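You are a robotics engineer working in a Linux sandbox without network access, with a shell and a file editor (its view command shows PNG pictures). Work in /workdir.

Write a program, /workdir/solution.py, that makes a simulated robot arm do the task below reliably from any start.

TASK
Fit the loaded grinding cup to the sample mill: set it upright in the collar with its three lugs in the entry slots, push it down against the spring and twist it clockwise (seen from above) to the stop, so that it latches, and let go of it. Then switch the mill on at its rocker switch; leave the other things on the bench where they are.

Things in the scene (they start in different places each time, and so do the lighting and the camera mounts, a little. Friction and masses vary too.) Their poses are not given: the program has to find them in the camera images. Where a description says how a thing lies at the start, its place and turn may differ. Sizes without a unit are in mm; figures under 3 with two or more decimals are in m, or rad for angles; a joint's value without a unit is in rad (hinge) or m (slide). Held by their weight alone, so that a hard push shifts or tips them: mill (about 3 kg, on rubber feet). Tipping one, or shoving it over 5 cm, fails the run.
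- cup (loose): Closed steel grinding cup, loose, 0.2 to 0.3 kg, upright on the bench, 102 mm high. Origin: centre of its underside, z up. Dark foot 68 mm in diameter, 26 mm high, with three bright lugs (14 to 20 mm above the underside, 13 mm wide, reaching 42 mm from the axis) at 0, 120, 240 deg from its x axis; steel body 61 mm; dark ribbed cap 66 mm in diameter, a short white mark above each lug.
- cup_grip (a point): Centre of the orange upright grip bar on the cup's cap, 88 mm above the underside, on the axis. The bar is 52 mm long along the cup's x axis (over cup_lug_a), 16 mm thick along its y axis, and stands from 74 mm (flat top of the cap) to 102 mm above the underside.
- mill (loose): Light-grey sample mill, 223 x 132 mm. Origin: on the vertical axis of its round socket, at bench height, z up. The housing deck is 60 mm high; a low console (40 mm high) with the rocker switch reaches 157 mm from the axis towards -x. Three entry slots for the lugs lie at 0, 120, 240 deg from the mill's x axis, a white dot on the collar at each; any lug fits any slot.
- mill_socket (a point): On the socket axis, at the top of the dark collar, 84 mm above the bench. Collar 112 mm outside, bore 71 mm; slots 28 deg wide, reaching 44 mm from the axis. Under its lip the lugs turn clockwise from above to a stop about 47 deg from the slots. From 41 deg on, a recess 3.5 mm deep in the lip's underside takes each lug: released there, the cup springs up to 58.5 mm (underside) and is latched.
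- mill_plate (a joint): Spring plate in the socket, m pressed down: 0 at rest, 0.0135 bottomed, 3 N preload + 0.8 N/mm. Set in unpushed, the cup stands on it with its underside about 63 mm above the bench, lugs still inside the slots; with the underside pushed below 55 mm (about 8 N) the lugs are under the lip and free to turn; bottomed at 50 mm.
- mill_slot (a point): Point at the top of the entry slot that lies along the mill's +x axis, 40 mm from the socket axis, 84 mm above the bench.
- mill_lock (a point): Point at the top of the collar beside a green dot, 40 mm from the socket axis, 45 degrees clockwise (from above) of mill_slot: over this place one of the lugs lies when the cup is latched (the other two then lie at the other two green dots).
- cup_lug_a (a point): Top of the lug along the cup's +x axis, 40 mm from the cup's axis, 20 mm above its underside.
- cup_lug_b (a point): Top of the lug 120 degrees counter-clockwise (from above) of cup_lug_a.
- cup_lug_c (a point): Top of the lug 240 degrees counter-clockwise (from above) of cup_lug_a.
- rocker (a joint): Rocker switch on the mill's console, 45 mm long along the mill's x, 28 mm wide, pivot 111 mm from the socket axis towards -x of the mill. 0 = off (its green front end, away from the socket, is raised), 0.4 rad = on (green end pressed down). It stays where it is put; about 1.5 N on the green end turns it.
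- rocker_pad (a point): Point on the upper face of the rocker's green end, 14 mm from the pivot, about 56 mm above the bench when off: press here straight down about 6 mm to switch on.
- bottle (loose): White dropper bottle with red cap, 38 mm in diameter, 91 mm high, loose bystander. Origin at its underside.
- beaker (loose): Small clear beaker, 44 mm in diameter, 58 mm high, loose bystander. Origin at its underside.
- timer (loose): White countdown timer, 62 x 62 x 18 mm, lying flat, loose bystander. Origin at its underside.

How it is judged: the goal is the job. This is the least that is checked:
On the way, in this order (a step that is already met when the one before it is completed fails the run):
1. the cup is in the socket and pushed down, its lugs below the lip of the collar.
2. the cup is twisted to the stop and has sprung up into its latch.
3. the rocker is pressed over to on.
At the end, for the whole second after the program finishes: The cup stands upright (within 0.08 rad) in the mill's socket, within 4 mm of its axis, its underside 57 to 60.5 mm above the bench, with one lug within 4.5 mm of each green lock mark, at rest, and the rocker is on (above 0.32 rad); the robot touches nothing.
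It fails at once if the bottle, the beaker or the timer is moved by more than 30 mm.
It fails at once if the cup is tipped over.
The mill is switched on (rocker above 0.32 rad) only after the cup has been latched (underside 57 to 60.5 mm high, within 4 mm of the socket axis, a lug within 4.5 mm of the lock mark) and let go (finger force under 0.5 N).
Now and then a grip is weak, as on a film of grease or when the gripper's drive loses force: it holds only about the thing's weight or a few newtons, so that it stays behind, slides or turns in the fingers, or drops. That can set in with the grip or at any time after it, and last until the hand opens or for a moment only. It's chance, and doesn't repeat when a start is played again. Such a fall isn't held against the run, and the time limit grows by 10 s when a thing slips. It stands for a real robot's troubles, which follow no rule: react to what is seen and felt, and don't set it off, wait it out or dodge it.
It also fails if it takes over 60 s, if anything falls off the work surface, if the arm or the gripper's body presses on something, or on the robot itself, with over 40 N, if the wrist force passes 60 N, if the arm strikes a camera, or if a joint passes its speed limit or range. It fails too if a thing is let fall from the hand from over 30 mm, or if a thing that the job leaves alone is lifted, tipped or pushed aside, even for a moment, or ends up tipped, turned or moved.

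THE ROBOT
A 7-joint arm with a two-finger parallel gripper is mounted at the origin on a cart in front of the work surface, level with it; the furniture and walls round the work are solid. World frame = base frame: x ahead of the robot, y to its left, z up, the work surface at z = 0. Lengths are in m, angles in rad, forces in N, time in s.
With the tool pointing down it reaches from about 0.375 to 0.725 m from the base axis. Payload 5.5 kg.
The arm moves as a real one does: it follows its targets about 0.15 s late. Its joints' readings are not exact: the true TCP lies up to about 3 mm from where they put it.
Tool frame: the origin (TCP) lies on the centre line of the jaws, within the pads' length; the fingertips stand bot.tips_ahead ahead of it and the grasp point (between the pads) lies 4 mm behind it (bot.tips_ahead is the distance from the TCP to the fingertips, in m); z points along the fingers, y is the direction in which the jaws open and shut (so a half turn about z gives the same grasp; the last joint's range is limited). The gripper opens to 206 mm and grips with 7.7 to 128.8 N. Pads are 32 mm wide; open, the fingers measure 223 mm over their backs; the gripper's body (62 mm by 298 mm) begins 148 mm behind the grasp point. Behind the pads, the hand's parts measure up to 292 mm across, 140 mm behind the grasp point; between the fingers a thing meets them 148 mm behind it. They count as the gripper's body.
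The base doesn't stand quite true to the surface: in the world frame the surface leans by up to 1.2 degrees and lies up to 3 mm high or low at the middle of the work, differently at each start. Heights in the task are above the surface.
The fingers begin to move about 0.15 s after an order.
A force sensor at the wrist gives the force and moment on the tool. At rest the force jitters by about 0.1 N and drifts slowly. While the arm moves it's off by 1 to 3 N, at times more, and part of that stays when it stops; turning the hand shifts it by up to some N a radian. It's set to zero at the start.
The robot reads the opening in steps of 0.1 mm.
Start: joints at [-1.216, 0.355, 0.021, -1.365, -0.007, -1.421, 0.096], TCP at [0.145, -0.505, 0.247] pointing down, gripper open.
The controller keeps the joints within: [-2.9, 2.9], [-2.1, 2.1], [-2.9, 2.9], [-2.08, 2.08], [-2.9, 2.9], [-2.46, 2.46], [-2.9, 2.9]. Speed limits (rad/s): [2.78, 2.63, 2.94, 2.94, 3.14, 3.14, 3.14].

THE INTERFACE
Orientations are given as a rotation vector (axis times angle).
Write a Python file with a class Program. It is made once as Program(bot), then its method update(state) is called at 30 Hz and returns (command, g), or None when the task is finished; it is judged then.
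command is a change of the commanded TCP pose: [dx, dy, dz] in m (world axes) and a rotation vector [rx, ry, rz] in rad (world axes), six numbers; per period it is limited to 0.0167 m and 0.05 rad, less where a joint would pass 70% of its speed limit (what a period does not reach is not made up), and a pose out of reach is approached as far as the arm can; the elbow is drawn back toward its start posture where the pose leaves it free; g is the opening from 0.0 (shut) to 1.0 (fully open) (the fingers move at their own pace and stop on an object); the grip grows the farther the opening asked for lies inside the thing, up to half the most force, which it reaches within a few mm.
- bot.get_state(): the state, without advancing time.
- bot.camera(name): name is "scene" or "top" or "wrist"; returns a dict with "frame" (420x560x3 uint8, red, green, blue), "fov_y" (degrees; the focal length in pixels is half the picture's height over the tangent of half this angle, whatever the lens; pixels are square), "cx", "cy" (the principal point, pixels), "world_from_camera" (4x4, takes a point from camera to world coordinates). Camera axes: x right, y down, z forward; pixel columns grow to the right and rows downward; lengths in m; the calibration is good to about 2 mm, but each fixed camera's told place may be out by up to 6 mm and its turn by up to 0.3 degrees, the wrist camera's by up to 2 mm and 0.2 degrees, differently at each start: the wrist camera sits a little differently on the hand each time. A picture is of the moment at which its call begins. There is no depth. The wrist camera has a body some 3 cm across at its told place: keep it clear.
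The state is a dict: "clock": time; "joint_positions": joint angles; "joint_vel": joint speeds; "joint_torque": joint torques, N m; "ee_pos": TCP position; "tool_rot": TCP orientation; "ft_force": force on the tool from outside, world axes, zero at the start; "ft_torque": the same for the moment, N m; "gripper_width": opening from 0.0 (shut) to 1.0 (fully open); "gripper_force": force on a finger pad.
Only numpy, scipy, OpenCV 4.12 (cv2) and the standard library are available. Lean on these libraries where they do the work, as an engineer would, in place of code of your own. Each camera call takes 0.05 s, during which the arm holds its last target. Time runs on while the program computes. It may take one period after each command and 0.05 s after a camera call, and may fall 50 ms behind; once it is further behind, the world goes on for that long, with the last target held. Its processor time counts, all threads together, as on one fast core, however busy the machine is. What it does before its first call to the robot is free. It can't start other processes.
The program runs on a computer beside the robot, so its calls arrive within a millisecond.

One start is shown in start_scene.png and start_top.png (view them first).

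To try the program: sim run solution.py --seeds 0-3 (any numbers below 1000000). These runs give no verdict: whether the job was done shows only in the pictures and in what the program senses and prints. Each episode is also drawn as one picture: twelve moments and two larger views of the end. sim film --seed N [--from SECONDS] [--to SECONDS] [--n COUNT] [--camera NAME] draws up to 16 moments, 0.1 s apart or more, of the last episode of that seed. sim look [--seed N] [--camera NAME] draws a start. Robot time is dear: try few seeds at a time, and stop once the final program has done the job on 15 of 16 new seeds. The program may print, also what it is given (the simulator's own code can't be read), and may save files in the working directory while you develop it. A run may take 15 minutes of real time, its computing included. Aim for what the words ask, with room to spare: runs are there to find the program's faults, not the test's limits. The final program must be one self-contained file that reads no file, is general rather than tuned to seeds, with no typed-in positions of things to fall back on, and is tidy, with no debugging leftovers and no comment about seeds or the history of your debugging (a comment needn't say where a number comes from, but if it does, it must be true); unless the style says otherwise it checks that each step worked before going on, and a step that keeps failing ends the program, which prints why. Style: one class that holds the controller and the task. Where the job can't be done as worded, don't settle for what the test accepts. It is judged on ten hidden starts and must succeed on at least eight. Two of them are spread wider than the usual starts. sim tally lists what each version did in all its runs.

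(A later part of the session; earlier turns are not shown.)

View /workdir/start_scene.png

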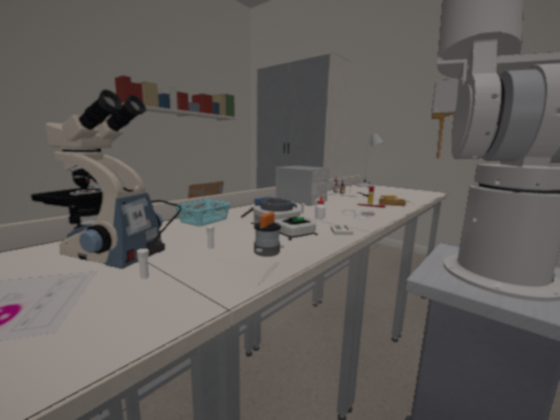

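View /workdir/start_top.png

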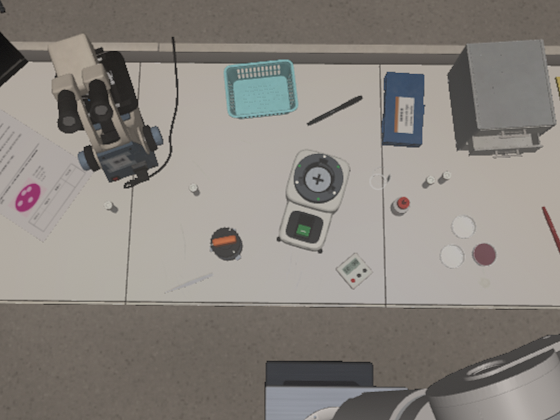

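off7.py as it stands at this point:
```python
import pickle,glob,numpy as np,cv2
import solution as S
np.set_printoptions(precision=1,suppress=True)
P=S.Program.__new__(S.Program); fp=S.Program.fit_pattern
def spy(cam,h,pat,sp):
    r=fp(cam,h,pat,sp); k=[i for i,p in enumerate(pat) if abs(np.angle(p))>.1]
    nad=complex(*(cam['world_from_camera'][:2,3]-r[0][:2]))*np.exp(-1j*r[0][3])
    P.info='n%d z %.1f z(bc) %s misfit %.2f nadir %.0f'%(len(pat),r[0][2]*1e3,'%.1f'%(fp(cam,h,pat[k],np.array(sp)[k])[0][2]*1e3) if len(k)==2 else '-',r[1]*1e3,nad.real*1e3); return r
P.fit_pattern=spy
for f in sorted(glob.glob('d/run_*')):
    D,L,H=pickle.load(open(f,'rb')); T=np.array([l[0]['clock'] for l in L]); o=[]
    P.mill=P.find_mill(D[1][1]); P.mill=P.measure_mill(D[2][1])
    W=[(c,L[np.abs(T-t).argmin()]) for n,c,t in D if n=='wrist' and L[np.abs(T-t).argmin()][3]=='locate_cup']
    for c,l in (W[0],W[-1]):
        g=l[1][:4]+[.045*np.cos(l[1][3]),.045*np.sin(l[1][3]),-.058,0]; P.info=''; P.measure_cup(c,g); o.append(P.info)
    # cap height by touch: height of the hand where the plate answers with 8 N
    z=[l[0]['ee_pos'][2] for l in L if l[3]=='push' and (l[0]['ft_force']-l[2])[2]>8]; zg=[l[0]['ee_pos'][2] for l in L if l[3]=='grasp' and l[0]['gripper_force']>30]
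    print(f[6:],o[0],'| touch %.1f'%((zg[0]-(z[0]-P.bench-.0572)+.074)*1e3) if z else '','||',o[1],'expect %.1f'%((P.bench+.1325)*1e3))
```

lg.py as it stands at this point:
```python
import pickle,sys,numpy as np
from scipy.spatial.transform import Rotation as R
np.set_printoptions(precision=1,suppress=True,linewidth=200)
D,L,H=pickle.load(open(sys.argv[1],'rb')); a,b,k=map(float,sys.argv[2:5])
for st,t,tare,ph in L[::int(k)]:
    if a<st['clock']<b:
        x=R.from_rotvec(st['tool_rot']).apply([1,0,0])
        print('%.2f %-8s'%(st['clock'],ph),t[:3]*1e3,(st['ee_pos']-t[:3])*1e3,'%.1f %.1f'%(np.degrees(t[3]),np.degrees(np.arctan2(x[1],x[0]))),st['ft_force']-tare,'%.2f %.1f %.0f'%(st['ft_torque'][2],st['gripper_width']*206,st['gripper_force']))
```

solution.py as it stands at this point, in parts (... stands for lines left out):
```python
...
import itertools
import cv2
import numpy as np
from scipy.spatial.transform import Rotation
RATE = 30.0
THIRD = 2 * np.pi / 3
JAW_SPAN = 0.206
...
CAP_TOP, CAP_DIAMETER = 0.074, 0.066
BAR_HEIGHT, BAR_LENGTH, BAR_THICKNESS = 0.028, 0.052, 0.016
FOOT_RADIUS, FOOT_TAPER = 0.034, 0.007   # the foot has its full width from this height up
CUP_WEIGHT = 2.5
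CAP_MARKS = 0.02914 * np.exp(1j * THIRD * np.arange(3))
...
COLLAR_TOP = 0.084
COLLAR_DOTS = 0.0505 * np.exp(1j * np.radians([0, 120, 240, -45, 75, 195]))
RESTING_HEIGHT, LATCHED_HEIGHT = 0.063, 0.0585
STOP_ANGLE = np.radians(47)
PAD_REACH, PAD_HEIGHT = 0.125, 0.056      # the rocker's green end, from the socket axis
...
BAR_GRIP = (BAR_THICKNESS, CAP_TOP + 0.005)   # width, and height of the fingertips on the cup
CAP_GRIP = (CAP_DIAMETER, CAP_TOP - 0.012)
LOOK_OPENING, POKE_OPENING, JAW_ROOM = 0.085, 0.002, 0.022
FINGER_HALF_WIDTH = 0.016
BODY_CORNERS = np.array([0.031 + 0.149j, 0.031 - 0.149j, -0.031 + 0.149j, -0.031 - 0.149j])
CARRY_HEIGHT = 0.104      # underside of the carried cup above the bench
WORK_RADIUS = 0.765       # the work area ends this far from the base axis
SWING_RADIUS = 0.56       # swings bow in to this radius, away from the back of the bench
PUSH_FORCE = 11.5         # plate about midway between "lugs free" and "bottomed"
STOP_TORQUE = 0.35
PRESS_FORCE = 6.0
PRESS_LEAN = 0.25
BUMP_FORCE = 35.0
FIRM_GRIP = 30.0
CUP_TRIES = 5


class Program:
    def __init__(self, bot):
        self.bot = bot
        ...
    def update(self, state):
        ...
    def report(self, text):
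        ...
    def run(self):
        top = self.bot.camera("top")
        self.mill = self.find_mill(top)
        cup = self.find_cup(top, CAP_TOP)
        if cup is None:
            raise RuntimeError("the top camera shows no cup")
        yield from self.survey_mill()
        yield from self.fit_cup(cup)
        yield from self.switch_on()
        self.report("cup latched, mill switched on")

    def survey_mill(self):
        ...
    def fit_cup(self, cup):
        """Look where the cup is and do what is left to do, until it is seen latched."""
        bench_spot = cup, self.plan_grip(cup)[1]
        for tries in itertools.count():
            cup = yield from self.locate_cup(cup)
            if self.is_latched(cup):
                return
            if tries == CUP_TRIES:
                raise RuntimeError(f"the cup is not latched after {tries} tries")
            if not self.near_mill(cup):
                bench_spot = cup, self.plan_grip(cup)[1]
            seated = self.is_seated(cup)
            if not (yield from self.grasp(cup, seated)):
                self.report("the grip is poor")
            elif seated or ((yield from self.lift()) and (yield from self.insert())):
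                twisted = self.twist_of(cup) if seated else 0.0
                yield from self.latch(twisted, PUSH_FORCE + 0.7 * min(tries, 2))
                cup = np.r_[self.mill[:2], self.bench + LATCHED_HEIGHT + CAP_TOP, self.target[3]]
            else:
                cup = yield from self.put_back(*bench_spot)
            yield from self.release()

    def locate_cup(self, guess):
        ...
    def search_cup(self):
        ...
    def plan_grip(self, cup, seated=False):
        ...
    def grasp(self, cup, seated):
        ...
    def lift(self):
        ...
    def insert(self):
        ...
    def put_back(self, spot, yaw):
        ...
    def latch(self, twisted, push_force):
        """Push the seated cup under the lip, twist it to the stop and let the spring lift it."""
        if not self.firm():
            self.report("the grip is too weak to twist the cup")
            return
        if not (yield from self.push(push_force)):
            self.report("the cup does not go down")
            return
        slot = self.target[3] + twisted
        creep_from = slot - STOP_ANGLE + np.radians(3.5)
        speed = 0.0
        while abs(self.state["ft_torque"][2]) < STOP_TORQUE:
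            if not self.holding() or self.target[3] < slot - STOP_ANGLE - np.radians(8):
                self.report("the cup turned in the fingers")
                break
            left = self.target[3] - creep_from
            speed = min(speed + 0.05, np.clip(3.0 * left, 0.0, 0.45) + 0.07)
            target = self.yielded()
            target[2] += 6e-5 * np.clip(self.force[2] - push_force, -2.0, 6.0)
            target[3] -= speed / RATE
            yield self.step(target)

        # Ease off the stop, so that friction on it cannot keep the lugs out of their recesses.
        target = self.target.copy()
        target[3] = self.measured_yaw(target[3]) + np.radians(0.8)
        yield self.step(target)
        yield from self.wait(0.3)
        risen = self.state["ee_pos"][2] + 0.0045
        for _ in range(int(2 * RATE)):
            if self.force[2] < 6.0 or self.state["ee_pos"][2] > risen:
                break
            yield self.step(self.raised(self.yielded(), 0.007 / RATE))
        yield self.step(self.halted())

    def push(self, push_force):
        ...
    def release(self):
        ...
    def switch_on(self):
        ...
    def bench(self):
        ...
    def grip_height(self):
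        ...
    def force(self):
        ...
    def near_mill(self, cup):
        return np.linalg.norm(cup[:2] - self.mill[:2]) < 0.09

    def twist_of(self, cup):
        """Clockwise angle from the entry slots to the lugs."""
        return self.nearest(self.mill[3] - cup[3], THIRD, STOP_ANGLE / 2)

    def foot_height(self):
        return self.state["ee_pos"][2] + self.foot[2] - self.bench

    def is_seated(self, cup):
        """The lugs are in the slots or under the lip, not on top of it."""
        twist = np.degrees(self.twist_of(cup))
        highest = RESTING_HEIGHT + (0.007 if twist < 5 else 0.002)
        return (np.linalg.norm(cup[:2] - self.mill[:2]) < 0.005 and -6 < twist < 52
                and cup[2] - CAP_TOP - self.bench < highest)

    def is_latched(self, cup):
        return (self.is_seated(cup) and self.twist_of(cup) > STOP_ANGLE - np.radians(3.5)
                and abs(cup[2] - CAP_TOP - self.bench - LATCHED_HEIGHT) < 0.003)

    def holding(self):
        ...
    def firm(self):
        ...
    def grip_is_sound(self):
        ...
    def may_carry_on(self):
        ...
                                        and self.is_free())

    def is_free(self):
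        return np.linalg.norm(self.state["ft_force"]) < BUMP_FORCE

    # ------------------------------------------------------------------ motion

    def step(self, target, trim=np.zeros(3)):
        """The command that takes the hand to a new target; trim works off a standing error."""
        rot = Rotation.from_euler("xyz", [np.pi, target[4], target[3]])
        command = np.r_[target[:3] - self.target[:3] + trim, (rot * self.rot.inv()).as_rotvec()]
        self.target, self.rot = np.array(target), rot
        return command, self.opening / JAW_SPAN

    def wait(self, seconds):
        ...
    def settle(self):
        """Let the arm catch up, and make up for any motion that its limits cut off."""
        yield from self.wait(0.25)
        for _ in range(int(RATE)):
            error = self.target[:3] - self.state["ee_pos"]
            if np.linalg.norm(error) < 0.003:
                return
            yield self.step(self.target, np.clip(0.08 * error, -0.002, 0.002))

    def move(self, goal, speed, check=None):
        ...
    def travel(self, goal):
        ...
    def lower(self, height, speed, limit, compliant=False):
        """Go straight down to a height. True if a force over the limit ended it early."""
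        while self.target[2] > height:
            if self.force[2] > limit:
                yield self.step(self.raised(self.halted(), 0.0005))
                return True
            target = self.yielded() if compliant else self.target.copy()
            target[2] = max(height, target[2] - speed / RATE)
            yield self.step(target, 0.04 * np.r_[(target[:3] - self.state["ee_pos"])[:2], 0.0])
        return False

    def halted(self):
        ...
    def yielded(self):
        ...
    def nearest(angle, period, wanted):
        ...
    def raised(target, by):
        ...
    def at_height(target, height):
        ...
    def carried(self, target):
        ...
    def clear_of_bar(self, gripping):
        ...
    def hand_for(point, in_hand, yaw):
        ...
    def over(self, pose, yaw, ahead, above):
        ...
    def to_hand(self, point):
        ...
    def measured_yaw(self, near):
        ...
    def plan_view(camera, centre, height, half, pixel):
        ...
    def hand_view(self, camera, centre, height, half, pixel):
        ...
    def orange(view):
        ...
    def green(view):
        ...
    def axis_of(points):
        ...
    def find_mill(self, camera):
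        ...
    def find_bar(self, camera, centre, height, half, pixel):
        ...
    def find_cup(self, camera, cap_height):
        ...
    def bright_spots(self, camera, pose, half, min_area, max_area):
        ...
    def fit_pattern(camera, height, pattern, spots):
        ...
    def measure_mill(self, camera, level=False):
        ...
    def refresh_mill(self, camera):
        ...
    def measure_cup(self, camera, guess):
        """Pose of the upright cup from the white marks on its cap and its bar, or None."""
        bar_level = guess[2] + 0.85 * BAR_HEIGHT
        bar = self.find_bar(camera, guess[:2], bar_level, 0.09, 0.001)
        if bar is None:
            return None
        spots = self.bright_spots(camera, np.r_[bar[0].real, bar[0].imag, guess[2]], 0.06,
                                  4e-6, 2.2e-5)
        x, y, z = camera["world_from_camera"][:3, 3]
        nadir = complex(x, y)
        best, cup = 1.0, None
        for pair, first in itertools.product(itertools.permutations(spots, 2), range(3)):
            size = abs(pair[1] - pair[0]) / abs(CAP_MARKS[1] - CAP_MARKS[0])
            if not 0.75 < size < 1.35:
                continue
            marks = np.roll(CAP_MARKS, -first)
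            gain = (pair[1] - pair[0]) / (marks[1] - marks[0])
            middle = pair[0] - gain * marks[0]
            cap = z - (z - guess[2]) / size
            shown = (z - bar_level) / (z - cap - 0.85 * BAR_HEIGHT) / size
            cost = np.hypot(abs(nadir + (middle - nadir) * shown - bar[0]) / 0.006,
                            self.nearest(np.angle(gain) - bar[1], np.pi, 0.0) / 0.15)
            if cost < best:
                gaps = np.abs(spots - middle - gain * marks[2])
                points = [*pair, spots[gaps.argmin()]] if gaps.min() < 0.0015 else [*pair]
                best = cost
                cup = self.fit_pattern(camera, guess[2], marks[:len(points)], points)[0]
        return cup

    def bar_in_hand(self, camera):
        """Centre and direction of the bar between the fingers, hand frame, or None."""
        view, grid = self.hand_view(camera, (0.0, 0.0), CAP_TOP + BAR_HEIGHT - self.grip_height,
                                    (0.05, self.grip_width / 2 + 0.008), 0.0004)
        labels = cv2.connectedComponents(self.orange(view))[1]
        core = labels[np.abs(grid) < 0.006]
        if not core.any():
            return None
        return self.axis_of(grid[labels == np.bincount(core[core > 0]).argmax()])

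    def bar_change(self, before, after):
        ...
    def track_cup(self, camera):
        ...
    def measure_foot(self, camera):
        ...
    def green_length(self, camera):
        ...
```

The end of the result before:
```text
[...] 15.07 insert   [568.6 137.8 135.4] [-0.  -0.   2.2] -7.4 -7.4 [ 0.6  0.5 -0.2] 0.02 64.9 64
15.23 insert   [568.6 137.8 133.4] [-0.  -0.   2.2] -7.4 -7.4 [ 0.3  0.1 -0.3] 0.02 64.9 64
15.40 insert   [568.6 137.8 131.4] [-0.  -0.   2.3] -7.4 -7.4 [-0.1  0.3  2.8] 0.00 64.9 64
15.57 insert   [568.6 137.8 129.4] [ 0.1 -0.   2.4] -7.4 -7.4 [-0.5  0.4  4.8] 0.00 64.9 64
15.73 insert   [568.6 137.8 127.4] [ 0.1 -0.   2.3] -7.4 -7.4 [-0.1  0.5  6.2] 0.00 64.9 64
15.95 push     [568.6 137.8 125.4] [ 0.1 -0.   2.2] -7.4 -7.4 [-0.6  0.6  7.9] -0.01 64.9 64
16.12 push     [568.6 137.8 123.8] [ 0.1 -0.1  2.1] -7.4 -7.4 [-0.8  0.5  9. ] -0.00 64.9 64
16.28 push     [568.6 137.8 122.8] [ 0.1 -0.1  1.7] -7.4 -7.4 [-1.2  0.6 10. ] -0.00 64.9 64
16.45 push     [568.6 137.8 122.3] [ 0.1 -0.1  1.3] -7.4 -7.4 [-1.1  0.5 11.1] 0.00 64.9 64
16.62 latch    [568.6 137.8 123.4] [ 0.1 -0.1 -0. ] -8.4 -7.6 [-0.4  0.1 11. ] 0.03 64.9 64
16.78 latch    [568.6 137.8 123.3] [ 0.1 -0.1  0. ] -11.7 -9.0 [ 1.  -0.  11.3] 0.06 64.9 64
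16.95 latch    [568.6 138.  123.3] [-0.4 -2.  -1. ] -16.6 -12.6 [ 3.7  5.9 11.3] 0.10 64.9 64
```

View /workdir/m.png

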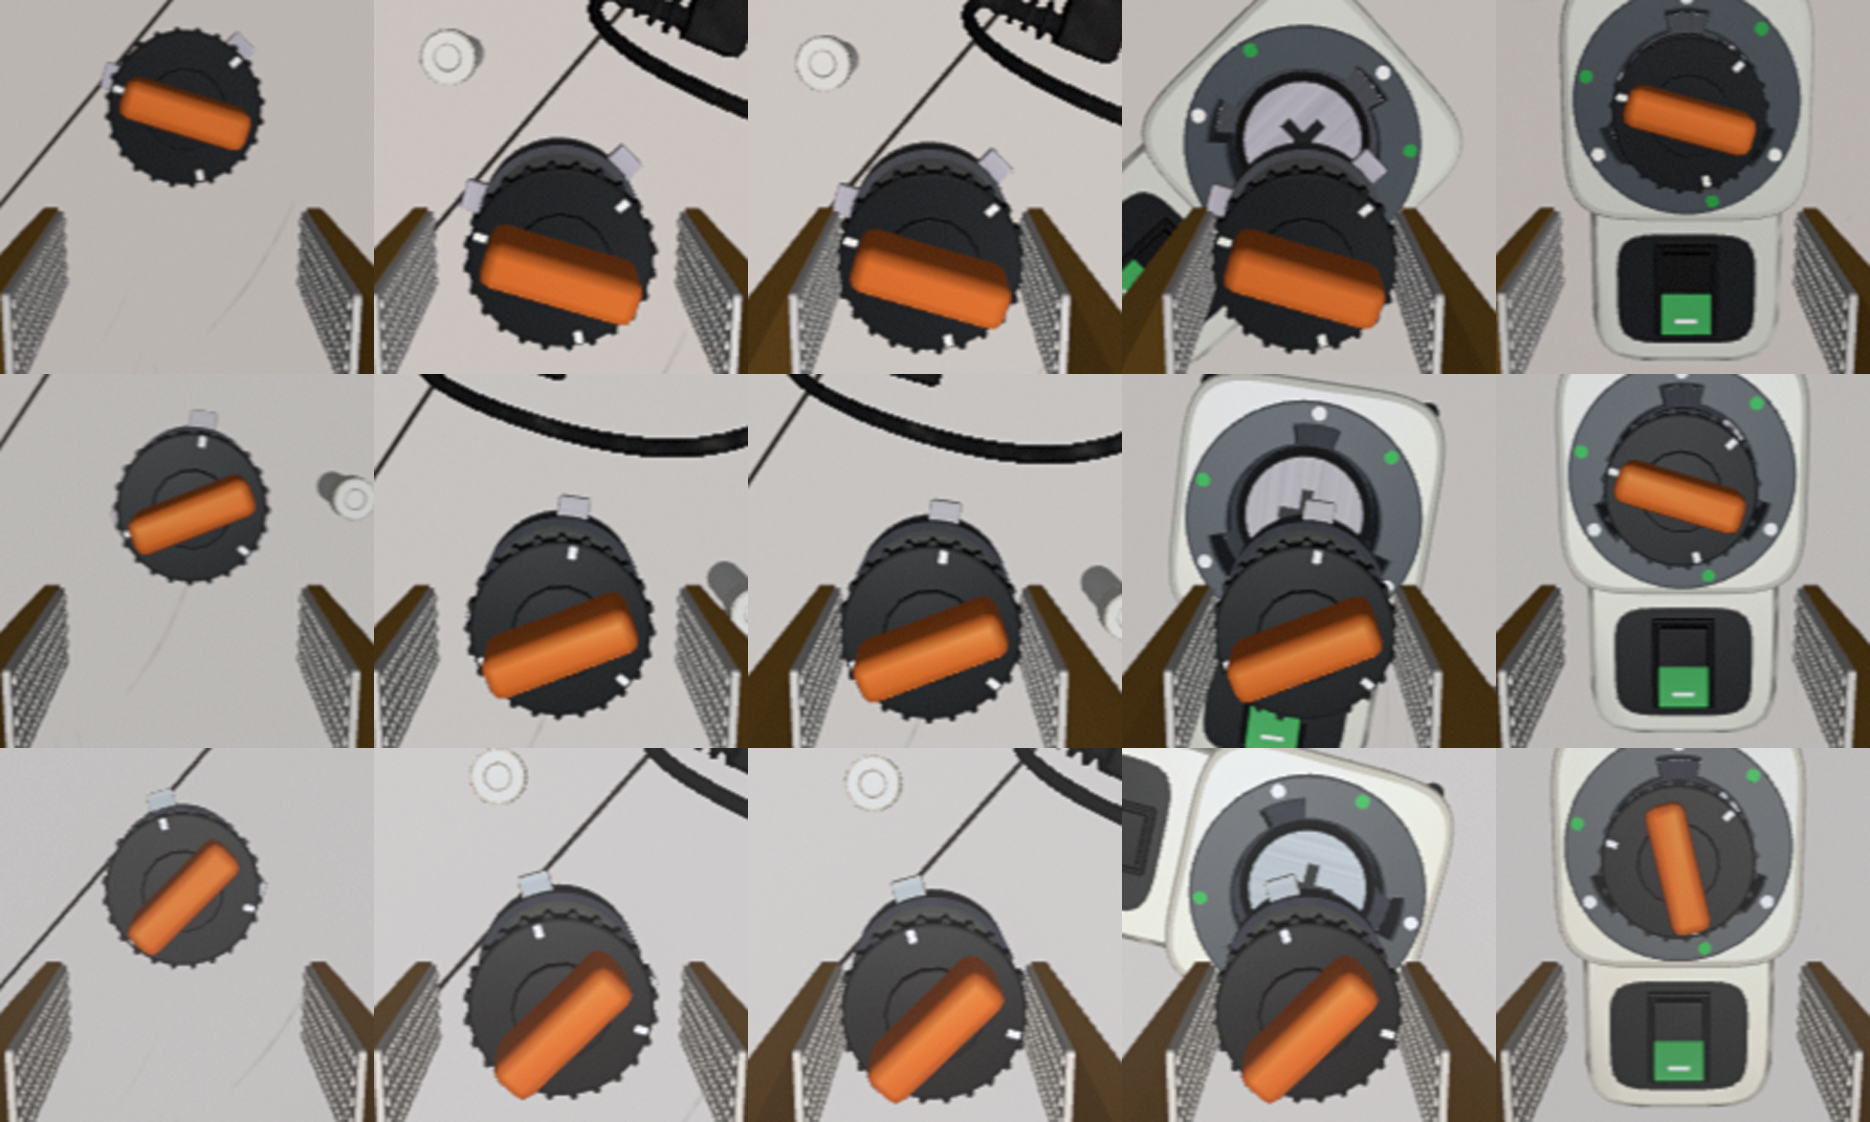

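```bash
cd /workdir; python3 - <<'E'
import pickle,numpy as np
np.set_printoptions(precision=2,suppress=True)
D,L,H=pickle.load(open('d/run_17256_2647.pkl','rb'))
for st,t,tare,ph in L:
    if 7.7<st['clock']<8.4 or 16.3<st['clock']<17.7: print('%.2f z %.1f w %.1f G %.2f'%(st['clock'],st['ee_pos'][2]*1e3,st['gripper_width']*206,st['gripper_force']),st['ft_force']-tare,st['ft_torque'])
E
```

```text
7.72 z 71.0 w 82.4 G 0.00 [0.35 0.24 2.67] [-0.03 -0.01  0.02]
7.75 z 71.1 w 75.9 G 0.00 [0.36 0.13 2.75] [-0.03 -0.    0.03]
7.78 z 71.1 w 68.2 G 0.00 [0.38 0.12 2.7 ] [-0.03  0.01  0.02]
7.82 z 71.1 w 65.1 G 64.45 [-0.05  0.36  4.32] [0.01 0.09 0.01]
7.85 z 71.1 w 65.0 G 64.40 [-0.27 -0.25  4.24] [-0.12  0.19  0.03]
7.88 z 71.1 w 65.0 G 64.40 [0.13 0.22 0.24] [-0.05  0.05  0.02]
7.92 z 71.2 w 65.0 G 64.40 [ 0.43  0.18 -0.15] [-0.03  0.03  0.02]
7.95 z 71.3 w 65.0 G 64.40 [ 0.22  0.08 -0.29] [-0.04  0.04  0.02]
8.08 z 71.8 w 65.4 G 31.92 [ 0.03  0.15 -0.13] [-0.02  0.01  0.02]
8.12 z 71.9 w 65.4 G 31.68 [ 0.03  0.1  -0.13] [-0.03  0.02  0.01]
8.15 z 72.0 w 65.4 G 31.62 [ 0.14  0.24 -0.12] [-0.04  0.02  0.02]
8.18 z 72.1 w 65.4 G 31.60 [ 0.02  0.24 -0.39] [-0.05  0.05  0.02]
8.27 z 72.7 w 65.4 G 31.60 [0.38 0.7  0.01] [ 0.06 -0.01  0.02]
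8.30 z 73.1 w 65.4 G 31.60 [ 0.28  0.86 -0.39] [0.01 0.01 0.03]
8.33 z 73.5 w 65.4 G 31.60 [ 0.24  0.64 -0.53] [-0.02  0.01  0.03]
8.37 z 73.9 w 65.4 G 31.60 [ 0.01  0.49 -0.47] [-0.04  0.03  0.03]
16.38 z 132.8 w 65.4 G 31.60 [-0.26 -0.24  2.03] [-0.14  0.01  0.03]
16.42 z 132.5 w 65.4 G 31.60 [-0.76  0.25  2.62] [0.   0.12 0.03]
16.45 z 132.3 w 65.4 G 31.60 [-0.6   0.32  3.28] [0.02 0.17 0.03]
16.48 z 132.1 w 65.4 G 31.60 [-0.8   0.16  3.4 ] [-0.07  0.21  0.03]
16.52 z 131.8 w 65.4 G 31.60 [-0.75  0.27  3.73] [-0.09  0.22  0.04]
16.55 z 131.5 w 65.4 G 31.60 [-0.8  -0.    4.11] [-0.08  0.24  0.04]
16.58 z 131.2 w 65.4 G 31.60 [-0.71 -0.29  4.41] [-0.09  0.26  0.03]
16.62 z 130.8 w 65.4 G 31.60 [-0.86  0.15  4.49] [-0.08  0.28  0.04]
16.65 z 130.4 w 65.4 G 31.60 [-0.6   0.21  5.07] [-0.06  0.24  0.05]
16.68 z 130.0 w 65.4 G 31.60 [-0.36  0.11  5.58] [-0.04  0.23  0.05]
16.72 z 129.6 w 65.4 G 31.60 [-0.33  0.28  5.44] [-0.03  0.22  0.04]
16.75 z 129.2 w 65.4 G 31.60 [-0.32  0.03  5.94] [-0.03  0.21  0.04]
16.78 z 128.8 w 65.4 G 31.60 [-0.36  0.19  6.22] [-0.04  0.21  0.04]
16.82 z 128.4 w 65.4 G 31.60 [-0.37  0.2   6.5 ] [-0.03  0.19  0.04]
16.85 z 127.9 w 65.4 G 31.60 [-0.58  0.48  6.57] [-0.03  0.2   0.04]
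16.88 z 127.5 w 65.4 G 31.60 [-0.44  0.2   6.53] [-0.02  0.17  0.03]
16.92 z 127.1 w 65.4 G 31.60 [-0.07  0.1   6.89] [-0.03  0.16  0.05]
16.95 z 126.7 w 65.4 G 31.60 [-0.03 -0.06  6.62] [-0.03  0.14  0.04]
16.98 z 126.3 w 65.4 G 31.60 [-0.12 -0.02  6.53] [-0.02  0.14  0.03]
17.02 z 125.9 w 65.4 G 31.60 [-0.27  0.16  6.46] [-0.02  0.11  0.04]
17.05 z 125.5 w 65.4 G 31.60 [-0.03  0.32  6.25] [-0.02  0.1   0.04]
17.08 z 125.1 w 65.4 G 31.60 [-0.22  0.12  6.31] [-0.01  0.08  0.03]
17.12 z 124.6 w 65.4 G 31.60 [-0.21  0.03  6.31] [-0.01  0.06  0.05]
17.15 z 124.2 w 65.4 G 31.60 [-0.25  0.24  6.27] [-0.02  0.05  0.04]
17.18 z 123.8 w 65.4 G 31.60 [-0.35  0.46  6.43] [-0.02  0.04  0.04]
17.22 z 123.4 w 65.4 G 31.60 [-0.17  0.35  6.76] [-0.01  0.03  0.04]
17.25 z 123.0 w 65.4 G 31.60 [-0.33  0.52  6.71] [-0.02  0.02  0.04]
17.28 z 122.6 w 65.4 G 31.60 [-0.17  0.38  6.67] [-0.01  0.01  0.03]
17.32 z 122.2 w 65.4 G 31.60 [0.06 0.4  6.41] [-0.01  0.    0.04]
17.35 z 121.8 w 65.0 G 64.41 [0.27 0.4  6.89] [-0.01  0.01  0.03]
17.38 z 121.4 w 65.0 G 64.40 [0.13 0.54 7.06] [ 0.   -0.02  0.03]
17.42 z 121.0 w 65.0 G 64.40 [-0.17  0.42  7.79] [0.   0.03 0.04]
17.45 z 120.7 w 65.0 G 64.40 [-0.46  0.3   7.66] [-0.01  0.04  0.04]
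17.48 z 120.3 w 65.0 G 64.40 [-0.2   0.43  8.34] [0.   0.06 0.04]
17.52 z 119.9 w 65.0 G 64.40 [-0.34  0.2   8.38] [0.   0.07 0.03]
17.55 z 119.5 w 65.0 G 64.40 [-0.32  0.3   8.85] [-0.    0.08  0.04]
17.58 z 119.1 w 65.0 G 64.40 [-0.31  0.46  8.93] [0.01 0.09 0.03]
17.62 z 118.8 w 65.0 G 64.40 [-0.17  0.32  9.35] [0.02 0.11 0.02]
17.65 z 118.5 w 65.0 G 64.40 [-0.55  0.41  9.72] [0.02 0.12 0.03]
17.68 z 118.2 w 65.0 G 64.40 [-0.38  0.37  9.78] [0.02 0.14 0.03]
```

```bash
cd /workdir; python3 - <<'E'
s=open('solution.py').read()
def rep(a,b):
    global s
    assert s.count(a)==1,a
    s=s.replace(a,b)
def between(a,b,new):
    global s
    i=s.index(a); j=s.index(b,i); s=s[:i]+new+s[j:]
rep("FIRM_GRIP = 30.0","FIRM_GRIP = 50.0          # a sound grip reads about 64 N")
between("        best, cup = 1.0, None\n","    def bar_in_hand",'''        best, placed = 1.0, None
        for pair, first in itertools.product(itertools.permutations(spots, 2), range(3)):
            gain = (pair[1] - pair[0]) / (CAP_MARKS[first] - CAP_MARKS[first - 1])
            if not 0.75 < abs(gain) < 1.35:
                continue
            middle = pair[1] - gain * CAP_MARKS[first]
            cap = z - (z - guess[2]) / abs(gain)
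            shown = (z - bar_level) / (z - cap - 0.85 * BAR_HEIGHT) / abs(gain)
            cost = np.hypot(abs(nadir + (middle - nadir) * shown - bar[0]) / 0.006,
                            self.nearest(np.angle(gain) - bar[1], np.pi, 0.0) / 0.15)
            if cost < best:
                best, placed = cost, (middle, gain)
        if placed is None:
            return None

        middle, gain = placed
        gaps = np.abs(spots[:, None] - middle - gain * CAP_MARKS)
        found = gaps.min(axis=0) < 0.003
        if found.all() and ((nadir - middle) / gain).real < 0.022:
            found[0] = False      # from here the end of the bar hides part of this mark
        pose, misfit = self.fit_pattern(camera, guess[2], CAP_MARKS[found],
                                        spots[gaps.argmin(axis=0)[found]])
        return pose if misfit < 0.0015 else None

''')
rep("""            if self.is_latched(cup):
                return
""","""            if self.is_latched(cup):
                self.report(f"cup latched: turned {np.degrees(self.twist_of(cup)):.1f} deg, "
                            f"underside at {1000 * self.height_of(cup):.1f} mm")
                return
""")
rep('self.report("cup latched, mill switched on")','self.report("mill switched on")')
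rep("cup[2] - CAP_TOP - self.bench < highest","self.height_of(cup) < highest")
rep("abs(cup[2] - CAP_TOP - self.bench - LATCHED_HEIGHT)","abs(self.height_of(cup) - LATCHED_HEIGHT)")
rep("""    def foot_height(self):
""","""    def height_of(self, cup):
        \"\"\"Height of a cup's underside above the bench.\"\"\"
        return cup[2] - CAP_TOP - self.bench

    def foot_height(self):
        \"\"\"Height of the held cup's underside above the bench.\"\"\"
""")
open('solution.py','w').write(s)
E
python3 off7.py | cut -c1-140
mk(){ (cat solution.py hooks.py; sed "s|(COND)|($2)|; s/<.02 else/<s.grip_width+.004 else/; s/r\[1\]>.1/r[1]>.1/" inj.py; echo "DUR=$3"; echo "WIDTH=lambda s,st:$4") > $1; }
mk iA.py "s.ph=='lift'" 99 "s.grip_width+.001"
mk iC.py "s.ph=='latch' and abs(st['joint_vel'][6])>.3 and st['clock']>s.__dict__.setdefault('tt',st['clock'])+.5" 99 "s.grip_width+.012"
sim run iA.py --seeds 45 | grep -v drawn;  sim run iC.py --seeds 47 | grep -v drawn
```

```text
15755_1436.pkl n3 z 73.2 z(bc) 72.8 misfit 0.11 nadir 35 | touch 74.8 || n3 z 131.7 z(bc) 131.7 misfit 0.02 nadir 26 expect 131.3
15757_1435.pkl n2 z 67.9 z(bc) 67.9 misfit 0.00 nadir -41 | touch 66.9 || n2 z 128.8 z(bc) 128.8 misfit 0.00 nadir -35 expect 129.0
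15757_1439.pkl n2 z 74.0 z(bc) 74.0 misfit 0.00 nadir -47 | touch 75.1 || n2 z 130.8 z(bc) 130.8 misfit 0.00 nadir -38 expect 131.3
15884_1546.pkl n2 z 71.9 z(bc) 71.9 misfit 0.00 nadir -40 | touch 72.7 || n2 z 130.6 z(bc) 130.6 misfit 0.00 nadir -35 expect 130.2
15884_1548.pkl n3 z 71.9 z(bc) 73.0 misfit 0.29 nadir 33 | touch 70.4 || n3 z 127.4 z(bc) 127.5 misfit 0.04 nadir 28 expect 127.6
15884_1549.pkl n3 z 71.4 z(bc) 71.2 misfit 0.04 nadir 39 | touch 73.0 || n3 z 128.8 z(bc) 128.7 misfit 0.08 nadir 29 expect 129.1
15884_1550.pkl n2 z 74.9 z(bc) 74.9 misfit 0.00 nadir -47 | touch 76.4 || n2 z 132.0 z(bc) 132.0 misfit 0.00 nadir -37 expect 132.0
15928_1579.pkl n2 z 73.0 z(bc) 73.0 misfit 0.00 nadir -39 | touch 74.3 || n2 z 130.6 z(bc) 130.6 misfit 0.00 nadir -37 expect 130.5
15929_1582.pkl n3 z 69.9 z(bc) 70.1 misfit 0.08 nadir 31 | touch 71.1 || n3 z 134.1 z(bc) 133.3 misfit 0.07 nadir 27 expect 133.4
16060_1736.pkl n3 z 75.5 z(bc) 74.8 misfit 0.20 nadir 47 | touch 71.4 || n2 z 134.6 z(bc) 134.6 misfit 0.00 nadir -37 expect 134.2
16127_1757.pkl n3 z 75.2 z(bc) 73.9 misfit 0.13 nadir 31 | touch 77.1 || n3 z 132.8 z(bc) 133.1 misfit 0.10 nadir 27 expect 132.4
16188_1777.pkl n2 z 72.0 z(bc) 72.0 misfit 0.00 nadir -41 | touch 76.1 || n2 z 128.0 z(bc) 128.0 misfit 0.00 nadir -38 expect 127.9
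16267_1801.pkl n2 z 74.8 z(bc) 74.8 misfit 0.00 nadir -36 | touch 75.3 || n2 z 135.6 z(bc) 135.6 misfit 0.00 nadir -41 expect 135.7
16563_1942.pkl n2 z 74.6 z(bc) 74.6 misfit 0.00 nadir -36 | touch 60.3 || n2 z 135.8 z(bc) 135.8 misfit 0.00 nadir -38 expect 135.7
16618_1962.pkl n3 z 75.0 z(bc) 73.6 misfit 0.15 nadir 35  ||  expect 131.4
16921_2458.pkl n3 z 64.5 z(bc) 64.0 misfit 0.09 nadir 36 | touch 67.3 || n3 z 129.0 z(bc) 129.1 misfit 0.04 nadir 28 expect 128.9
16921_2462.pkl n3 z 69.6 z(bc) 70.0 misfit 0.06 nadir 42 | touch 69.8 || n3 z 130.3 z(bc) 129.7 misfit 0.05 nadir 27 expect 129.7
16922_2466.pkl n2 z 72.4 z(bc) 72.4 misfit 0.00 nadir -27 | touch 75.2 || n2 z 133.5 z(bc) 133.5 misfit 0.00 nadir -37 expect 132.9
16928_2493.pkl n2 z 68.2 z(bc) 68.2 misfit 0.00 nadir -37  || n2 z 68.2 z(bc) 68.2 misfit 0.00 nadir -37 expect 127.5
16937_2503.pkl n3 z 75.1 z(bc) 74.8 misfit 0.04 nadir 42 | touch 77.3 || n3 z 131.3 z(bc) 131.8 misfit 0.06 nadir 27 expect 131.6
17253_2642.pkl n2 z 69.5 z(bc) 69.5 misfit 0.00 nadir 9 | touch 70.8 || n2 z 129.4 z(bc) 129.4 misfit 0.00 nadir 12 expect 128.6
17254_2646.pkl n2 z 69.9 z(bc) 69.9 misfit 0.00 nadir -15 | touch 68.0 || n2 z 128.0 z(bc) 128.0 misfit 0.00 nadir 10 expect 127.5
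17256_2647.pkl n2 z 74.6 z(bc) 74.6 misfit 0.00 nadir -36 | touch 81.5 || n2 z 130.8 z(bc) 130.8 misfit 0.00 nadir -37 expect 132.0
seed 45: ran (37.0 s)
  peaks (forces smoothed over 0.04 s; joint_speed as a share of its limit): {'wrist_N': 15.55, 'joint_speed': 0.59}
  printed:
      3.2 survey_mill -> None  F4 T0.04 minG0  
      5.2 locate_cup -> [ 484.1 -161.3   71.7  -94.3]  F4 T0.03 minG0  
      7.9 grasp -> True  F3 T0.03 minG0  
    INJECT 7.9167
      8.4   slide [ -0.5   1.  -91.2] G64
      8.4 lift -> False  F3 T0.03 minG64  
      8.4 s: setting the cup down to grip it again
      9.7 put_back -> [ 484.1 -161.3   71.7  -94.3]  F2 T0.03 minG64  
     11.2 locate_cup -> [ 483.9 -161.7   71.2  -94.3]  F3 T0.03 minG0  
     13.9 grasp -> True  F3 T0.03 minG0  
     15.6 lift -> True  F4 T0.03 minG64  
          foot [ -0.3   1.  -87.3] [ -0.6   1.  -87.3] w 16 lug -180.0 bar shift [0. +0.j 0.1+0.j]
     22.3 insert -> True  F4 T0.04 minG64 z 65.0 
     23.9 push -> True  F10 T0.03 minG64 z 48.9 
     28.6 latch -> None  F14 T0.40 minG64 z 52.5 
     30.1 locate_cup -> [ 524.5  184.   131.8 -153.8]  F2 T0.04 minG0  tw 46.4 h 57.9 off [-0.9  0.2]
     30.1 s: cup latched: turned 46.4 deg, underside at 57.9 mm
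          green 24.3
          green 20.4
     35.6 switch_on -> None  F16 T0.08 minG0  
     35.6 s: mill switched on
    d/run_17387_2801.pkl
1 run
seed 47: ran (48.28 s)
  peaks (forces smoothed over 0.04 s; joint_speed as a share of its limit): {'wrist_N': 20.05, 'joint_speed': 0.37}
  printed:
      3.3 survey_mill -> None  F4 T0.02 minG0  
      4.8 locate_cup -> [545.3 390.5  69.9 147.2]  F3 T0.04 minG0  
      8.0 grasp -> True  F3 T0.03 minG0  
      8.1 lift -> False  F2 T0.02 minG48  
      8.1 s: setting the cup down to grip it again
      8.6 put_back -> [545.3 390.5  69.9 147.2]  F2 T0.03 minG14  
     10.3 locate_cup -> [545.5 392.2  68.1 147.1]  F4 T0.03 minG0  
     13.4 grasp -> True  F4 T0.03 minG0  
     13.6 lift -> False  F2 T0.02 minG49  
     13.6 s: setting the cup down to grip it again
     14.0 put_back -> [545.5 392.2  68.1 147.1]  F2 T0.02 minG48  
     15.7 locate_cup -> [546.  393.4  68.4 147.1]  F3 T0.04 minG0  
     18.9 grasp -> True  F3 T0.03 minG0  
     20.5 lift -> True  F4 T0.03 minG64  
          foot [ -0.    1.3 -70.5] [ -0.2   1.3 -70.5] w 66 lug 111.4 bar shift [-0.1+0.2j  0.3+0.j ]
     26.7 insert -> True  F5 T0.04 minG64 z 65.2 
     28.1 push -> True  F10 T0.02 minG64 z 51.8 
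    INJECT 28.9833
     29.2 s: the cup turned in the fingers
     29.6 latch -> None  F22 T0.15 minG0 z 50.2 
     31.1 locate_cup -> [570.7 138.  124.6  81.3]  F3 T0.04 minG0  tw 22.8 h 55.6 off [ 1.9 -0.6]
     35.5 grasp -> True  F11 T0.14 minG0  
     36.0 push -> True  F12 T0.15 minG64 z 54.3 
     38.8 latch -> None  F12 T1.01 minG64 z 52.3 
     41.4 locate_cup -> [568.2 139.9 128.2  57.3]  F3 T0.04 minG0  tw 46.8 h 59.1 off [-0.5  1. ]
     41.4 s: cup latched: turned 46.8 deg, underside at 59.1 mm
          green 24.9
          green 21.0
     46.9 switch_on -> None  F17 T0.23 minG0  
     46.9 s: mill switched on
    d/run_17449_2821.pkl
1 run
```

```bash
cd /workdir; python3 lg.py d/run_17449_2821.pkl 13.2 14.2 2; python3 lg.py d/run_17449_2821.pkl 34.9 39.2 3
```

```text
13.23 grasp    [545.9 391.6  64.1] [-0.6  0.3  0.4] 35.7 35.7 [-0.  -0.1  2.5] 0.01 75.9 0
13.30 grasp    [545.9 391.6  64.1] [-0.6  0.2  0.3] 35.7 35.7 [0.2 0.4 4.6] 0.02 65.1 64
13.37 grasp    [545.9 391.6  65.1] [-0.6  0.2 -0.7] 35.7 35.7 [0.3 0.7 4.3] 0.02 65.0 64
13.43 grasp    [545.9 391.6  65.1] [-0.6  0.2 -0.7] 35.7 35.7 [0.5 0.3 3.4] 0.02 65.0 64
13.65 put_back [545.9 391.6  65.3] [-0.7  0.2 -0.8] 35.7 35.7 [0.3 0.1 3. ] 0.01 65.2 48
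13.72 put_back [545.9 391.6  65.3] [-0.7  0.1 -0.8] 35.7 35.7 [ 0.3 -0.1  3. ] 0.02 65.2 48
13.78 put_back [545.9 391.6  65.3] [-0.7  0.3 -0.8] 35.7 35.7 [-0.4 -0.1  0.6] 0.01 65.2 48
13.85 put_back [545.9 391.6  65.3] [-0.5  0.5 -0.6] 35.7 35.7 [-0.4 -0.1  0.5] 0.01 65.2 48
13.92 put_back [545.9 391.6  64.9] [-0.2  0.8  0. ] 35.7 35.7 [ 0.1 -0.1  0.2] 0.01 65.2 48
13.98 put_back [545.9 391.6  64.3] [0.1 0.9 0.9] 35.7 35.7 [0.2 0.  0.2] 0.02 65.2 48
14.05 start    [545.9 391.6  64.1] [0.1 0.9 1.2] 35.7 35.7 [ 0.1  0.1 -0.1] 0.02 65.2 48
14.12 start    [545.9 391.6  64.1] [0.1 0.8 1.2] 35.7 35.7 [0.1 0.1 0. ] 0.02 65.2 48
14.18 start    [545.9 391.6  64.1] [0.2 0.7 1.2] 35.7 35.7 [ 0.  -0.3  1.6] 0.02 66.1 0
35.00 grasp    [572.  137.8 137.6] [-0.7  0.   0.2] 81.3 79.2 [-0.6  0.9 -0.4] 0.03 38.0 0
35.15 grasp    [572.  137.8 137.6] [-1.6 -0.3 -0.4] 81.3 79.2 [ 0.1 -0.3  2.1] 0.02 38.0 0
35.25 grasp    [572.  137.8 137.6] [-2.1 -0.4 -0.7] 81.3 79.2 [-0.3 -0.2  2.2] 0.02 37.1 0
35.35 grasp    [572.  137.8 137.6] [-1.8 -0.2 -0.5] 81.3 79.2 [ 0.3 -0.1  2.4] 0.02 18.2 0
35.45 grasp    [572.  137.8 138.6] [-1.6  0.1 -1.5] 81.3 79.2 [-8.6 -1.1  0.1] 0.13 15.8 64
35.60 push     [571.8 137.8 138.2] [-1.4  0.1 -1. ] 81.3 79.2 [-9.8 -2.1 -4.4] 0.15 15.8 64
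35.70 push     [571.3 137.8 137. ] [-1.   0.1  0.1] 81.3 79.2 [-6.3 -1.1  0.1] 0.13 15.8 64
35.80 push     [571.1 137.8 135.8] [-1.   0.1  1.3] 81.3 79.2 [-1.9  0.7  4.4] 0.11 15.8 64
35.90 push     [571.  137.8 134.7] [-0.7  0.1  2.1] 81.3 79.2 [-5.7  0.6 11.7] 0.01 15.8 64
36.00 push     [570.8 137.8 136.5] [-0.4  0.2 -0.2] 81.3 79.2 [-6.9  0.3 12.5] 0.01 15.8 64
36.10 latch    [570.5 137.8 136.4] [-0.4  0.1 -0. ] 80.7 79.1 [-2.2  0.8  9.5] 0.04 15.8 64
36.20 latch    [570.4 137.8 136. ] [-0.2  0.2  0.7] 79.3 78.8 [-3.4  0.4  9. ] 0.07 15.8 64
36.30 latch    [570.3 137.8 135.6] [-0.2  0.3  1.2] 77.0 77.6 [-2.3  1.4 10.3] 0.10 15.8 64
36.40 latch    [570.2 137.8 135.3] [-0.1  0.2  1.4] 74.1 75.6 [-2.5  1.4  9.9] 0.09 15.8 64
36.50 latch    [570.1 137.8 134.9] [-0.1  0.2  1.4] 71.1 73.1 [-1.9  1.3 10.8] 0.09 15.8 64
36.60 latch    [570.1 137.8 134.6] [-0.1  0.2  1.4] 68.1 70.2 [-1.6  1.3 11.3] 0.09 15.8 64
36.70 latch    [570.  137.8 134.2] [0.  0.2 1.4] 65.7 67.3 [-1.2  1.1 10.3] 0.08 15.8 64
36.80 latch    [570.  137.8 133.9] [0.2 0.1 1.5] 64.0 64.8 [-1.3  0.2 11.4] 0.07 15.8 64
36.90 latch    [570.  137.8 133.6] [0.3 0.1 1.5] 62.7 62.9 [-0.8  0.  11.4] 0.07 15.8 64
37.00 latch    [570.  137.8 133.4] [0.3 0.1 1.4] 61.8 61.4 [-0.9  0.2 11.6] 0.08 15.8 64
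37.10 latch    [570.  137.8 133.2] [0.3 0.1 1.4] 61.1 60.3 [-0.9  0.  12.2] 0.08 15.8 64
37.20 latch    [570.  137.8 133. ] [0.3 0.1 1.3] 60.6 59.5 [-1.   0.2 12.2] 0.07 15.8 64
37.30 latch    [570.  137.8 132.9] [0.3 0.  1.3] 60.2 58.9 [-1.4  0.3 12.3] 0.08 15.8 64
37.40 latch    [570.  137.8 132.9] [0.3 0.1 1.2] 59.8 58.4 [-1.5  0.2 13.1] 0.12 15.8 64
37.50 latch    [569.9 137.8 133. ] [0.3 0.1 1.1] 59.4 58.0 [-2.   0.9 13.9] 0.17 15.8 64
37.60 latch    [569.9 137.8 133.1] [0.3 0.2 1. ] 59.0 57.6 [-2.4  1.2 13.6] 0.20 15.8 64
37.70 latch    [569.8 137.8 133.2] [0.3 0.4 1. ] 58.6 57.2 [-2.7  1.2 13.2] 0.23 15.8 64
37.80 latch    [569.7 137.8 133.2] [0.3 0.5 0.9] 58.2 56.8 [-3.4  1.5 12.9] 0.25 15.8 64
37.90 latch    [569.5 137.9 133.2] [0.3 0.6 1. ] 57.8 56.4 [-3.4  1.4 12.5] 0.25 15.8 64
38.00 latch    [569.4 137.9 133.1] [0.3 0.6 1.1] 57.4 56.1 [-3.1  1.8 11.9] 0.36 15.8 64
38.10 latch    [569.4 137.9 133.1] [0.1 0.7 1.1] 56.9 55.6 [-2.5  1.4 10.6] 0.62 15.8 64
38.20 latch    [569.4 137.9 133.1] [0.  0.6 1.2] 56.9 55.2 [-2.2  1.6  8.8] 0.79 15.8 64
38.30 latch    [569.4 137.9 133.1] [0.  0.7 1.2] 56.9 55.1 [-2.2  1.2  8.8] 0.87 15.8 64
38.40 latch    [569.3 137.9 133.6] [0.1 0.6 0.7] 56.9 55.0 [-2.3  1.3  8.8] 0.89 15.8 64
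38.50 latch    [569.2 137.9 134.3] [0.1 0.6 0. ] 56.9 55.0 [-2.4  1.3  8.9] 0.93 15.8 64
38.60 latch    [569.1 138.  135. ] [ 0.2  0.6 -0.7] 56.9 55.0 [-2.4  1.3  8.7] 0.94 15.8 64
38.70 latch    [569.  138.  135.7] [ 0.4  0.6 -1.3] 56.9 55.0 [-3.9  1.2  6.5] 0.97 15.8 64
38.80 start    [569.  138.  134.4] [0.5 0.6 0. ] 56.9 54.9 [-5.2  0.8  5.6] 1.03 15.8 64
38.90 start    [569.  138.  134.4] [0.5 0.6 0. ] 56.9 54.9 [-5.2  0.7  5.4] 1.04 15.8 64
39.00 start    [569.  138.  134.4] [0.7 0.6 0.1] 56.9 54.6 [ 1.4 -0.5 10.3] 0.03 27.9 4
39.10 start    [569.  138.  136.6] [ 0.7  0.6 -2.1] 56.9 54.6 [ 0.9 -0.6  9.8] 0.03 36.7 4
```

```bash
cd /workdir; python3 - <<'E'
s=open('solution.py').read()
def rep(a,b):
    global s
    assert s.count(a)==1,a
    s=s.replace(a,b)
def between(a,b,new):
    global s
    i=s.index(a); j=s.index(b,i); s=s[:i]+new+s[j:]
rep("""np.radians(0.8)
        yield self.step(target)
""","""np.radians(0.8)
        yield from self.move(target, 0.05)
""")
rep("trim=np.zeros(3)","trim=0.0")
rep("np.r_[target[:3] - self.target[:3] + trim, (rot * self.rot.inv()).as_rotvec()]","np.r_[target[:3] - self.target[:3], (rot * self.rot.inv()).as_rotvec()] + trim")
between("""            error = self.target[:3] - self.state["ee_pos"]""","    def move(","""            offset = self.target[:3] - self.state["ee_pos"]
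            turn = (self.rot * Rotation.from_rotvec(self.state["tool_rot"]).inv()).as_rotvec()
            if np.linalg.norm(offset) < 0.003 and np.linalg.norm(turn) < 0.012:
                return
            yield self.step(self.target, np.clip(0.08 * np.r_[offset, turn], -0.003, 0.003))

""")
rep("""            yield self.step(target, 0.04 * np.r_[(target[:3] - self.state["ee_pos"])[:2], 0.0])""","""            drift = target[:2] - self.state["ee_pos"][:2]
            yield self.step(target, np.r_[0.04 * drift, np.zeros(4)])""")
open('solution.py','w').write(s)
E
python3 -m pyflakes solution.py 2>/dev/null; awk 'length>100' solution.py; wc -l solution.py; sim run solution.py --seeds 1000-1007
```

```text
763 solution.py
seed 1000: ran (31.53 s)
  peaks (forces smoothed over 0.04 s; joint_speed as a share of its limit): {'wrist_N': 14.3, 'joint_speed': 0.24}
  printed:
     24.1 s: cup latched: turned 46.6 deg, underside at 58.5 mm
     30.2 s: mill switched on
seed 1001: ran (31.08 s)
  peaks (forces smoothed over 0.04 s; joint_speed as a share of its limit): {'wrist_N': 14.62, 'joint_speed': 0.3}
  printed:
     24.2 s: cup latched: turned 46.9 deg, underside at 58.9 mm
     29.7 s: mill switched on
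seed 1002: ran (31.53 s)
  peaks (forces smoothed over 0.04 s; joint_speed as a share of its limit): {'wrist_N': 13.57, 'joint_speed': 0.25}
  printed:
     24.3 s: cup latched: turned 46.9 deg, underside at 57.4 mm
     30.2 s: mill switched on
seed 1003: ran (30.37 s)
  peaks (forces smoothed over 0.04 s; joint_speed as a share of its limit): {'wrist_N': 12.08, 'joint_speed': 0.35}
  printed:
     23.3 s: cup latched: turned 45.6 deg, underside at 59.2 mm
     29.0 s: mill switched on
seed 1004: ran (31.05 s)
  peaks (forces smoothed over 0.04 s; joint_speed as a share of its limit): {'wrist_N': 25.43, 'joint_speed': 0.34}
  printed:
     23.5 s: cup latched: turned 46.9 deg, underside at 59.2 mm
     29.7 s: mill switched on
seed 1005: ran (31.02 s)
  peaks (forces smoothed over 0.04 s; joint_speed as a share of its limit): {'wrist_N': 16.63, 'joint_speed': 0.34}
  printed:
     23.8 s: cup latched: turned 47.1 deg, underside at 59.3 mm
     29.7 s: mill switched on
seed 1006: ran (29.37 s)
  peaks (forces smoothed over 0.04 s; joint_speed as a share of its limit): {'wrist_N': 12.93, 'joint_speed': 0.33}
  printed:
     22.3 s: cup latched: turned 46.4 deg, underside at 59.0 mm
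     28.0 s: mill switched on
seed 1007: ran (40.77 s)
  peaks (forces smoothed over 0.04 s; joint_speed as a share of its limit): {'wrist_N': 17.43, 'joint_speed': 0.28}
  printed:
     10.0 s: setting the cup down to grip it again
     33.5 s: cup latched: turned 46.5 deg, underside at 59.5 mm
     39.4 s: mill switched on
seed 1000 drawn, picture: /workdir/pics/film_39_1000.png
seed 1001 drawn, picture: /workdir/pics/film_39_1001.png
seed 1002 drawn, picture: /workdir/pics/film_39_1002.png
seed 1003 drawn, picture: /workdir/pics/film_39_1003.png
seed 1004 drawn, picture: /workdir/pics/film_39_1004.png
seed 1005 drawn, picture: /workdir/pics/film_39_1005.png
seed 1006 drawn, picture: /workdir/pics/film_39_1006.png
seed 1007 drawn, picture: /workdir/pics/film_39_1007.png
8 run
```

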